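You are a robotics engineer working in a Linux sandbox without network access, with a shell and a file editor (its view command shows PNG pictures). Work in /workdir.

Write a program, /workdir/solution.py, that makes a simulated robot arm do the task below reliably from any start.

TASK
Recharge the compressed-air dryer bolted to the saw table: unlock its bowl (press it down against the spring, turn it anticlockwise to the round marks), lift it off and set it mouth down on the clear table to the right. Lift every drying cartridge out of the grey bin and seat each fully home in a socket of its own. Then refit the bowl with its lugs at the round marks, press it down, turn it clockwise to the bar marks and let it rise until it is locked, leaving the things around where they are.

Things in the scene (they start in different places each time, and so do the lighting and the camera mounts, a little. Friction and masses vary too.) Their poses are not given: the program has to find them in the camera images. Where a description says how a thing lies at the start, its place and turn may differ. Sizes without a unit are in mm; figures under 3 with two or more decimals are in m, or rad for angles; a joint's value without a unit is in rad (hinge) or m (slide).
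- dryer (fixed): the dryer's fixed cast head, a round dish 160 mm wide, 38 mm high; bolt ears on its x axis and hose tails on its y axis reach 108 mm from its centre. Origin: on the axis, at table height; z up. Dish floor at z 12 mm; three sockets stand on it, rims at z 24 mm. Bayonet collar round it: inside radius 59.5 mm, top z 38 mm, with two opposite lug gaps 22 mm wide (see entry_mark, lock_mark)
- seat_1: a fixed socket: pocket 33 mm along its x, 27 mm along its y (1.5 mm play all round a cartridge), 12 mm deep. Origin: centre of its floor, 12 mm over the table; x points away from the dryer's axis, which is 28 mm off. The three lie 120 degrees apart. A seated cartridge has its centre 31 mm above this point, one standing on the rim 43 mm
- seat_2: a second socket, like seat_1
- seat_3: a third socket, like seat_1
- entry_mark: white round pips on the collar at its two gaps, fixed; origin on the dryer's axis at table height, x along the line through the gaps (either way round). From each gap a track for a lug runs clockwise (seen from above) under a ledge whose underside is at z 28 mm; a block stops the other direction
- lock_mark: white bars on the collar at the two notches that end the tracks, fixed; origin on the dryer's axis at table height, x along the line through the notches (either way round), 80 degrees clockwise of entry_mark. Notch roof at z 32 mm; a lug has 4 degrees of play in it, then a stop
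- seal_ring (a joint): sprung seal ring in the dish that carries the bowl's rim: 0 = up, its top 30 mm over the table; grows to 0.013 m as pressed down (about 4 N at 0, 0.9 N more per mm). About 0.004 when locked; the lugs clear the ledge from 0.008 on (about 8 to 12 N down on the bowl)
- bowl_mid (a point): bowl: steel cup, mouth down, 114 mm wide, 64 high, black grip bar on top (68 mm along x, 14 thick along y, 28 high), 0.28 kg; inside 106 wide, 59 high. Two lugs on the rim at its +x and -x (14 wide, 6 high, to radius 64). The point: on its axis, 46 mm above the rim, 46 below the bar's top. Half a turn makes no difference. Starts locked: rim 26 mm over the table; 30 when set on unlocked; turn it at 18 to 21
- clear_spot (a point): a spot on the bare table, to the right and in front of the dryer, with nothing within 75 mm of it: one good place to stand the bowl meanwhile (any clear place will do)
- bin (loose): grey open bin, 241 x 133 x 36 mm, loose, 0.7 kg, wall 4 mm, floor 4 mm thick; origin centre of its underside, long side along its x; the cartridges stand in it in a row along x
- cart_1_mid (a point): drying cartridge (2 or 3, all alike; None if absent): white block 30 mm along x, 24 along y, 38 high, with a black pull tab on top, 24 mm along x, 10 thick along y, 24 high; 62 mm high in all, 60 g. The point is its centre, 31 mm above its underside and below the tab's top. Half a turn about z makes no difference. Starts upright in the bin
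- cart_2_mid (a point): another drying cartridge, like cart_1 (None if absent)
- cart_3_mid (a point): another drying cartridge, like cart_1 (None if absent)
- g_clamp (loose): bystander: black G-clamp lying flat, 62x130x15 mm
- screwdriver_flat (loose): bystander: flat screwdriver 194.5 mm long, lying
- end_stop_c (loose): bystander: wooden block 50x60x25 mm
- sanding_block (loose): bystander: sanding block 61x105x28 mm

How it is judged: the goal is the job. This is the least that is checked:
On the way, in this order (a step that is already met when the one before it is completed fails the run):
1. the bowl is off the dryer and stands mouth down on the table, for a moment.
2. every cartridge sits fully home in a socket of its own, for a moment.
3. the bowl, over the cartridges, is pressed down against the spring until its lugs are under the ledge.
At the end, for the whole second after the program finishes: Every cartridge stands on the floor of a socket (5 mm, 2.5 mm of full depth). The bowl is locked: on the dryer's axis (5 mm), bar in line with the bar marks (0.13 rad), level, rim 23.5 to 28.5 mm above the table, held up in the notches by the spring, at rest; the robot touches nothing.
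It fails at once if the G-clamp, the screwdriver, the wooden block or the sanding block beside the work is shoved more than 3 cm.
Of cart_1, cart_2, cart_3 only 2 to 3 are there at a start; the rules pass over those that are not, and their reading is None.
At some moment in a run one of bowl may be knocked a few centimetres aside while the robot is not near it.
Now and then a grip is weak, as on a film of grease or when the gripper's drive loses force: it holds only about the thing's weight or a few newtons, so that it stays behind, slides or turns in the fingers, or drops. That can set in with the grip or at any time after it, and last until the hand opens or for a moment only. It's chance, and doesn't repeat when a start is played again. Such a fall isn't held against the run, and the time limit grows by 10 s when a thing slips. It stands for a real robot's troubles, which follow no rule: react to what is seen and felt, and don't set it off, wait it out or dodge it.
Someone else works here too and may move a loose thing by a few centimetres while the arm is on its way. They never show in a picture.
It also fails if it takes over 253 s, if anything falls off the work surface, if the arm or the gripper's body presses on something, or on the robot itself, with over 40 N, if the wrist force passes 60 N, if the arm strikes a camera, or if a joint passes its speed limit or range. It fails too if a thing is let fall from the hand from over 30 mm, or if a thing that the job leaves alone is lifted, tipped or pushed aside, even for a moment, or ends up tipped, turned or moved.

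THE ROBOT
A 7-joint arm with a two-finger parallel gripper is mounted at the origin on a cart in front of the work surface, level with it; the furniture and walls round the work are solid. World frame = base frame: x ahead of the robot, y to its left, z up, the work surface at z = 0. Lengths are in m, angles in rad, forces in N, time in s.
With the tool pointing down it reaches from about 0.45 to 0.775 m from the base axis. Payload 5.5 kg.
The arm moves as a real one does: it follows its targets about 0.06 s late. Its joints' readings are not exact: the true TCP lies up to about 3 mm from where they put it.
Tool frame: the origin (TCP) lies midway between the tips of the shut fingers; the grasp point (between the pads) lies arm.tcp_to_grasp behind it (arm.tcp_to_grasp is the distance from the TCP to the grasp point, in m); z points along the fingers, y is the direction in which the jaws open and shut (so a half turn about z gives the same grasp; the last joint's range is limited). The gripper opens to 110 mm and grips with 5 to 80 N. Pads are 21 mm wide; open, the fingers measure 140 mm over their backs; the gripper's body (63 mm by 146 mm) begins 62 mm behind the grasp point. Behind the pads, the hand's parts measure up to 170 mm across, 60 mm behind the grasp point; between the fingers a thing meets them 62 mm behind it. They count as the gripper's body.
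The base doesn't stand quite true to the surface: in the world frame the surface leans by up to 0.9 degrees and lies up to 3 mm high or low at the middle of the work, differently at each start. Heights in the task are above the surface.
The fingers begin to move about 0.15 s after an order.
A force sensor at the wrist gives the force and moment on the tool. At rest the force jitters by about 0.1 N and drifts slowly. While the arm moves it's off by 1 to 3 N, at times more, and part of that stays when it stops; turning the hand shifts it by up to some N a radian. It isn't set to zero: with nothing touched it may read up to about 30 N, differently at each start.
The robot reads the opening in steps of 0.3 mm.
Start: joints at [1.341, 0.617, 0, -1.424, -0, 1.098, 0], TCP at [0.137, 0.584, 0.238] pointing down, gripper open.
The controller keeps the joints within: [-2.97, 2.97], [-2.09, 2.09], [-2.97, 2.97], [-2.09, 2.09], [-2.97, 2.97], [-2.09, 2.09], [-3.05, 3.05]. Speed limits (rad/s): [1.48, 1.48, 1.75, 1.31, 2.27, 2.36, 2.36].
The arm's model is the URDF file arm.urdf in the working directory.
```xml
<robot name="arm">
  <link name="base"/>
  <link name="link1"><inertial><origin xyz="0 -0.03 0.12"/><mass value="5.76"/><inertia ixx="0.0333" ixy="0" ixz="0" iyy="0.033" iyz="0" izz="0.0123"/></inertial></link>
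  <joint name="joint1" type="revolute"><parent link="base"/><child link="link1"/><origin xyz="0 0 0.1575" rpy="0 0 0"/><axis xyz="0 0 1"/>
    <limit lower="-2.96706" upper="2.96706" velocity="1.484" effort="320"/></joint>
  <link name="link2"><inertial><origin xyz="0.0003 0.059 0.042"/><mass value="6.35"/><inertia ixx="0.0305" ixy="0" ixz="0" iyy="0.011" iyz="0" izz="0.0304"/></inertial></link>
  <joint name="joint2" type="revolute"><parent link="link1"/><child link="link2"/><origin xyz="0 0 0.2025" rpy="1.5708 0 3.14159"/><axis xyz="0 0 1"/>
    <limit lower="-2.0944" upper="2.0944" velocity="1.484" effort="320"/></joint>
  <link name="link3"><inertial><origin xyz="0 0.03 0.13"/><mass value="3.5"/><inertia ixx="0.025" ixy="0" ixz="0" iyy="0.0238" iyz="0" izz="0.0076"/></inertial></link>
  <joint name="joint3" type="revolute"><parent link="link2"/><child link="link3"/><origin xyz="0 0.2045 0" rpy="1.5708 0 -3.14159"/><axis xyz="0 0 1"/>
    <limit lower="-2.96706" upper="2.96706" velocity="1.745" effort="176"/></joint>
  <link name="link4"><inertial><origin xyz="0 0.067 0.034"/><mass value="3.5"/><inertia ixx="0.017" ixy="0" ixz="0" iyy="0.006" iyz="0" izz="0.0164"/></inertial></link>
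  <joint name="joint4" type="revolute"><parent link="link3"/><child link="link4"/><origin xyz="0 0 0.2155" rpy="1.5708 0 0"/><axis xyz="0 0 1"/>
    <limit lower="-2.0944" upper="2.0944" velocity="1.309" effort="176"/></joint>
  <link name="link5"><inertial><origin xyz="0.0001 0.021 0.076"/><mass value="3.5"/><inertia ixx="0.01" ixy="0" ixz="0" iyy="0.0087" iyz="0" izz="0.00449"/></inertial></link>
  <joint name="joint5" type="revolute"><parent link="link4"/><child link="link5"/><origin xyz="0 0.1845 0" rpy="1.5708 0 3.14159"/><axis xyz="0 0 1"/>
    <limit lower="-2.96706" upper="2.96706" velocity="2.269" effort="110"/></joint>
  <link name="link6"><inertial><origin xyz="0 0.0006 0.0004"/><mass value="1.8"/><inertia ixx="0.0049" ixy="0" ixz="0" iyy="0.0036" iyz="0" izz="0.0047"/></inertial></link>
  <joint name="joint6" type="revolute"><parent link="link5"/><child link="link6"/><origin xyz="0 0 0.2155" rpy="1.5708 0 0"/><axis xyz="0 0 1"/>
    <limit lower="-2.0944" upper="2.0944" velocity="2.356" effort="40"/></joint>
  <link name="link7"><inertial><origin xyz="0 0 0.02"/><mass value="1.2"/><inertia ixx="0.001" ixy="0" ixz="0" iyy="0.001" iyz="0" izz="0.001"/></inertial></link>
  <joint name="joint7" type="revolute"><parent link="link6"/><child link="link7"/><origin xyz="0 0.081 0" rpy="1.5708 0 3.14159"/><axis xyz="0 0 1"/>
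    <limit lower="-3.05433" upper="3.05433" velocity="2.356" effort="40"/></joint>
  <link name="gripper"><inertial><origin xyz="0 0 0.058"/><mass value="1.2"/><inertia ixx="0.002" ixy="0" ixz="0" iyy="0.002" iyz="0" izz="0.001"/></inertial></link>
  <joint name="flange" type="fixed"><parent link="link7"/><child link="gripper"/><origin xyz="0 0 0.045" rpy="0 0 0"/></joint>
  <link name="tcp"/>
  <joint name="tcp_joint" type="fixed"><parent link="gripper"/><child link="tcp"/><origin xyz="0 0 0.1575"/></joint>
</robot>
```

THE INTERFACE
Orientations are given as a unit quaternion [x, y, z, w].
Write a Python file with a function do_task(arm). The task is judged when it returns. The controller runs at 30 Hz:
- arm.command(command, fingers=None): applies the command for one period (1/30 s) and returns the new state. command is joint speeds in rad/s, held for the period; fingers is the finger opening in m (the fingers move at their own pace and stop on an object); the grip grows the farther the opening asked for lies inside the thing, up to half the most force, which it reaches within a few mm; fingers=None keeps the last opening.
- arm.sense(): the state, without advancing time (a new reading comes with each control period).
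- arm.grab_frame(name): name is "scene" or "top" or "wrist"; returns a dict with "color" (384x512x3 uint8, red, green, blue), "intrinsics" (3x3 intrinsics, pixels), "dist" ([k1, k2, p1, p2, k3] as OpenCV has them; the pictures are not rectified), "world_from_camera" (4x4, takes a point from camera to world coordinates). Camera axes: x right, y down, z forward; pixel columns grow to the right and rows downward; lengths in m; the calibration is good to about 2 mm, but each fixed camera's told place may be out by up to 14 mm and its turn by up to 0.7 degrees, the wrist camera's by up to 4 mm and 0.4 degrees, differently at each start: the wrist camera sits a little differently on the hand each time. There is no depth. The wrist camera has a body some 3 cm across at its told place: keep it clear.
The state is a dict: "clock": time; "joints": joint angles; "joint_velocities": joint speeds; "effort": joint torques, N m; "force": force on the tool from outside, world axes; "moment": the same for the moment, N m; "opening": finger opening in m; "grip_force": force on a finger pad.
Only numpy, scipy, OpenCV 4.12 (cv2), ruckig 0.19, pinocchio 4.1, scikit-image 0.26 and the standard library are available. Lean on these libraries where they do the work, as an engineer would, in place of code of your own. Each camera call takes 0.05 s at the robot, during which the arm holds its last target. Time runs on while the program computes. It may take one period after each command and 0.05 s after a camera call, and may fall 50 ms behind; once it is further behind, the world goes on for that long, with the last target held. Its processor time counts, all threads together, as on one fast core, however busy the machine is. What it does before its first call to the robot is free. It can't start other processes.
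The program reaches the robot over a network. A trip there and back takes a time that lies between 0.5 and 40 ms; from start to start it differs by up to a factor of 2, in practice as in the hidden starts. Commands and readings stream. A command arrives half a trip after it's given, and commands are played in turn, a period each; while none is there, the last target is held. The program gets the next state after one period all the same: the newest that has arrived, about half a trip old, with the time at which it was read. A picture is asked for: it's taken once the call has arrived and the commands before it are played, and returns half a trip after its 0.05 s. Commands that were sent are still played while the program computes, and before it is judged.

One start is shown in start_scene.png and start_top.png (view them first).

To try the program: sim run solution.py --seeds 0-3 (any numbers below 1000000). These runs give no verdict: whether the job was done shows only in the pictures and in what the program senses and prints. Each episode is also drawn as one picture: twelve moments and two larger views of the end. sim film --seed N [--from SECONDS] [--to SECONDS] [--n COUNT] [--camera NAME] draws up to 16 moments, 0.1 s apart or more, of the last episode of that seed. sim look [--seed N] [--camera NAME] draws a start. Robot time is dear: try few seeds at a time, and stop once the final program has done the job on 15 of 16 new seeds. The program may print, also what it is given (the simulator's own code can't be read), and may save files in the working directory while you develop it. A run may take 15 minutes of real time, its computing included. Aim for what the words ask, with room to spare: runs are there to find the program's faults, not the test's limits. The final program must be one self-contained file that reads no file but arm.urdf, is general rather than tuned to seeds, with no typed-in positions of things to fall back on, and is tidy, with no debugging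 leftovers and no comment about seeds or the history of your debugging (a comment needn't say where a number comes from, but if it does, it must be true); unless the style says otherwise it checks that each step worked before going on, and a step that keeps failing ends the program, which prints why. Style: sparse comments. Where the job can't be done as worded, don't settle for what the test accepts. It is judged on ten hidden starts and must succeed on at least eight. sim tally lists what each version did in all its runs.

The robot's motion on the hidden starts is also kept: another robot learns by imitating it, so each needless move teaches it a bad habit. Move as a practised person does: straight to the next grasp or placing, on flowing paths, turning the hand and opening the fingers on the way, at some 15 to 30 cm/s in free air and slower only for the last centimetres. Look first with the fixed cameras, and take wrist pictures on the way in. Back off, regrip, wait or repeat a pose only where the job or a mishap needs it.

View /workdir/start_scene.png

View /workdir/start_top.png

```bash
cd /workdir; ls -la; sim --help; sim run --help; sim look --help; sim film --help; nproc; python3 -c "import sys;print(sys.version)"; pip list 2>/dev/null
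```

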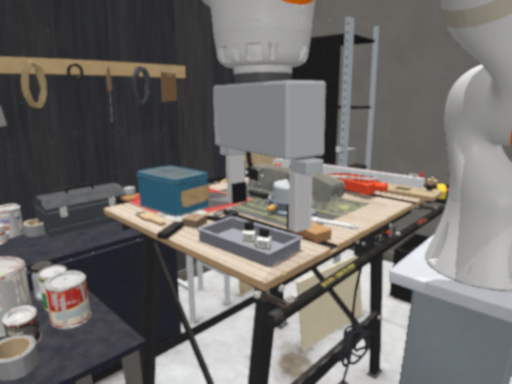

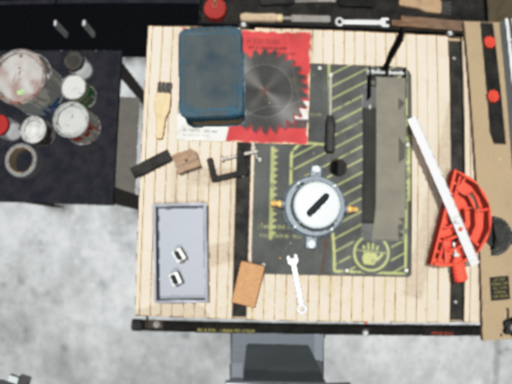

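```text
total 508
drwxr-xr-x  3 agent agent   4096 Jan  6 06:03 .
drwxr-xr-x 23 root  root    4096 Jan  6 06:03 ..
-rw-r--r--  1 agent agent   3287 Jan  1  1970 arm.urdf
drwxr-xr-x  2 agent agent   4096 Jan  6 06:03 pics
-rw-r--r--  1 agent agent 248028 Jan  1  1970 start_scene.png
-rw-r--r--  1 agent agent 252862 Jan  1  1970 start_top.png
usage: sim [-h] {run,look,film,tally} ...

positional arguments:
  {run,look,film,tally}

options:
  -h, --help            show this help message and exit
usage: sim run [-h] [--seeds SEEDS] [--film] program

positional arguments:
  program

options:
  -h, --help     show this help message and exit
  --seeds SEEDS
  --film
usage: sim look [-h] [--seed SEED] [--camera CAMERA]

options:
  -h, --help       show this help message and exit
  --seed SEED
  --camera CAMERA
usage: sim film [-h] [--seed SEED] [--from START] [--to STOP] [--n N]
                [--camera CAMERA]

options:
  -h, --help       show this help message and exit
  --seed SEED
  --from START
  --to STOP
  --n N
  --camera CAMERA
4
3.13.15 (main, Aug  5 2026, 12:25:43) [GCC 15.3.0]
```

```bash
cd /workdir; ls pics; for s in 0 1 2; do sim look --seed $s; done; sim look --seed 0 --camera top; sim look --seed 0 --camera wrist; ls pics; sim tally; python3 -c "import cv2, pinocchio, ruckig, skimage, scipy; print('ok')"; python3 -c "import matplotlib"; python3 -c "import mujoco"
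```

```text
picture: /workdir/pics/look_1.png
picture: /workdir/pics/look_2.png
picture: /workdir/pics/look_3.png
picture: /workdir/pics/look_4.png
picture: /workdir/pics/look_5.png
look_1.png
look_2.png
look_3.png
look_4.png
look_5.png
no runs yet
ok
Traceback (most recent call last):
  File "<string>", line 1, in <module>
    import matplotlib
ModuleNotFoundError: No module named 'matplotlib'
```

View /workdir/pics/look_1.png

View /workdir/pics/look_4.png

View /workdir/pics/look_5.png

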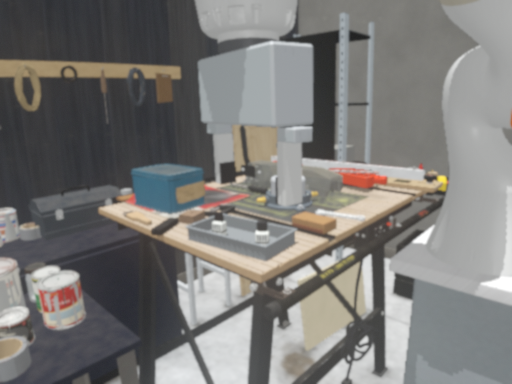

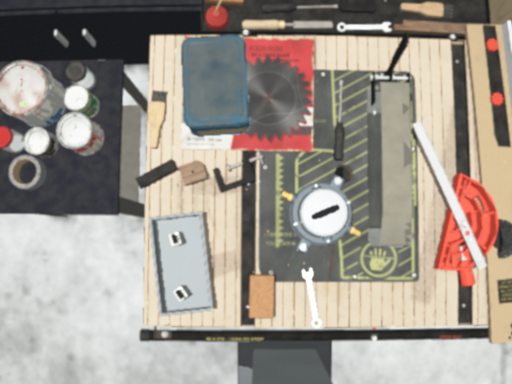

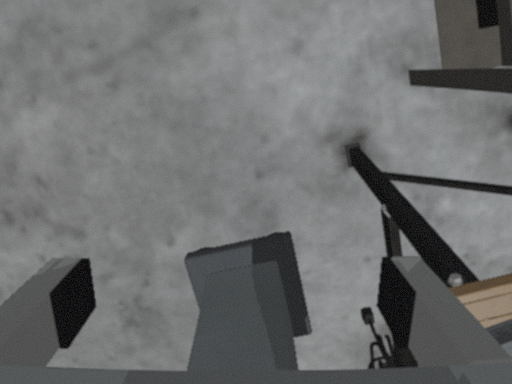

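```bash
cd /workdir; mkdir -p dev data; cat > dev/probe0.py <<'E'
import numpy as np, pickle, time, os
def do_task(arm):
    s=arm.sense()
    fr={n:arm.grab_frame(n) for n in ("top","scene","wrist")}
    np.set_printoptions(precision=4,suppress=True)
    print(s, arm.tcp_to_grasp, [a for a in dir(arm) if not a.startswith('_')])
    for n,f in fr.items(): print(n,f['intrinsics'],f['dist'],f['world_from_camera'],f.keys())
    k=len(os.listdir('data'))
    pickle.dump((s,fr),open('data/p0_%d.pkl'%time.time_ns(),'wb'))
E
sim run dev/probe0.py --seeds 0-1; ls data pics
```

```text
seed 0: ran (1.53 s)
  peaks (forces smoothed over 0.04 s; joint_speed as a share of its limit): {'wrist_N': 0.03, 'joint_speed': 0.0}
  printed:
    {'clock': 0.0, 'joints': array([ 1.341 ,  0.6173,  0.    , -1.4244, -0.    ,  1.0983,  0.    ]), 'joint_velocities': array([-0.0041, -0.0017, -0.003 , -0.0003,  0.0017,  0.0062,  0.0006]), 'effort': array([ -0.1694, -60.4733,  -0.5263,  24.5879,  -0.6392,   0.0446,
             0.0224]), 'force': array([  7.0368,  13.5299, -22.6628]), 'moment': array([ 0.5687, -0.0515,  0.1445]), 'grip_force': 0.0, 'opening': 0.110405} 0.0125 ['Unreachable', 'command', 'grab_frame', 'sense', 'tcp_to_grasp']
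    top [[552.7455   0.     258.6383]
     [  0.     552.7455 189.3595]
     [  0.       0.       1.    ]] [-0.1515  0.      0.      0.      0.    ] [[-0.003  -0.9966  0.0825  0.5452]
     [-1.      0.0036  0.007   0.0936]
     [-0.0073 -0.0825 -0.9966  1.3883]
     [ 0.      0.      0.      1.    ]] dict_keys(['color', 'intrinsics', 'dist', 'world_from_camera'])
    scene [[366.2768   0.     254.752 ]
     [  0.     366.2768 188.2453]
     [  0.       0.       1.    ]] [-0.0806  0.      0.      0.      0.    ] [[-0.7299 -0.1441  0.6681 -0.1426]
     [-0.6827  0.2002 -0.7027  0.8589]
     [-0.0325 -0.9691 -0.2446  0.3436]
     [ 0.      0.      0.      1.    ]] dict_keys(['color', 'intrinsics', 'dist', 'world_from_camera'])
    wrist [[399.7231   0.     254.401 ]
     [  0.     399.7231 196.6637]
     [  0.       0.       1.    ]] [-0.0838  0.      0.      0.      0.    ] [[ 0.9739 -0.218  -0.0639  0.1619]
     [-0.2272 -0.9349 -0.2728  0.6537]
     [-0.0002  0.2802 -0.9599  0.3744]
     [ 0.      0.      0.      1.    ]] dict_keys(['color', 'intrinsics', 'dist', 'world_from_camera'])
seed 1: ran (1.51 s)
  peaks (forces smoothed over 0.04 s; joint_speed as a share of its limit): {'wrist_N': 0.03, 'joint_speed': 0.0}
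  printed:
    {'clock': 0.0, 'joints': array([ 1.341 ,  0.6173,  0.    , -1.4244,  0.    ,  1.0983, -0.    ]), 'joint_velocities': array([-0.0033, -0.0002,  0.0043,  0.0033,  0.0022,  0.0032,  0.0018]), 'effort': array([ -0.7562, -60.0479,  -0.7943,  24.8023,  -0.6507,   0.0142,
             0.0222]), 'force': array([  2.0162, -12.8948,  -5.8438]), 'moment': array([ 0.0224, -0.0638,  0.1369]), 'grip_force': 0.0, 'opening': 0.110405} 0.0125 ['Unreachable', 'command', 'grab_frame', 'sense', 'tcp_to_grasp']
    top [[552.7455   0.     258.6383]
     [  0.     552.7455 189.3595]
     [  0.       0.       1.    ]] [-0.1515  0.      0.      0.      0.    ] [[-0.019  -0.9987  0.0465  0.5518]
     [-0.9998  0.0189 -0.0021  0.0987]
     [ 0.0013 -0.0465 -0.9989  1.3757]
     [ 0.      0.      0.      1.    ]] dict_keys(['color', 'intrinsics', 'dist', 'world_from_camera'])
    scene [[366.2768   0.     254.752 ]
     [  0.     366.2768 188.2453]
     [  0.       0.       1.    ]] [-0.0806  0.      0.      0.      0.    ] [[-0.7053 -0.1759  0.6868 -0.1189]
     [-0.709   0.1732 -0.6836  0.8827]
     [ 0.0013 -0.969  -0.2469  0.3379]
     [ 0.      0.      0.      1.    ]] dict_keys(['color', 'intrinsics', 'dist', 'world_from_camera'])
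    wrist [[399.7231   0.     254.401 ]
     [  0.     399.7231 196.6637]
     [  0.       0.       1.    ]] [-0.0838  0.      0.      0.      0.    ] [[ 0.9739 -0.218  -0.0639  0.1619]
     [-0.2272 -0.9349 -0.2728  0.6537]
     [-0.0002  0.2802 -0.9599  0.3744]
     [ 0.      0.      0.      1.    ]] dict_keys(['color', 'intrinsics', 'dist', 'world_from_camera'])
2 run
data:
p0_1799215521245618349.pkl
p0_1799215521747399439.pkl

pics:
look_1.png
look_2.png
look_3.png
look_4.png
look_5.png
```

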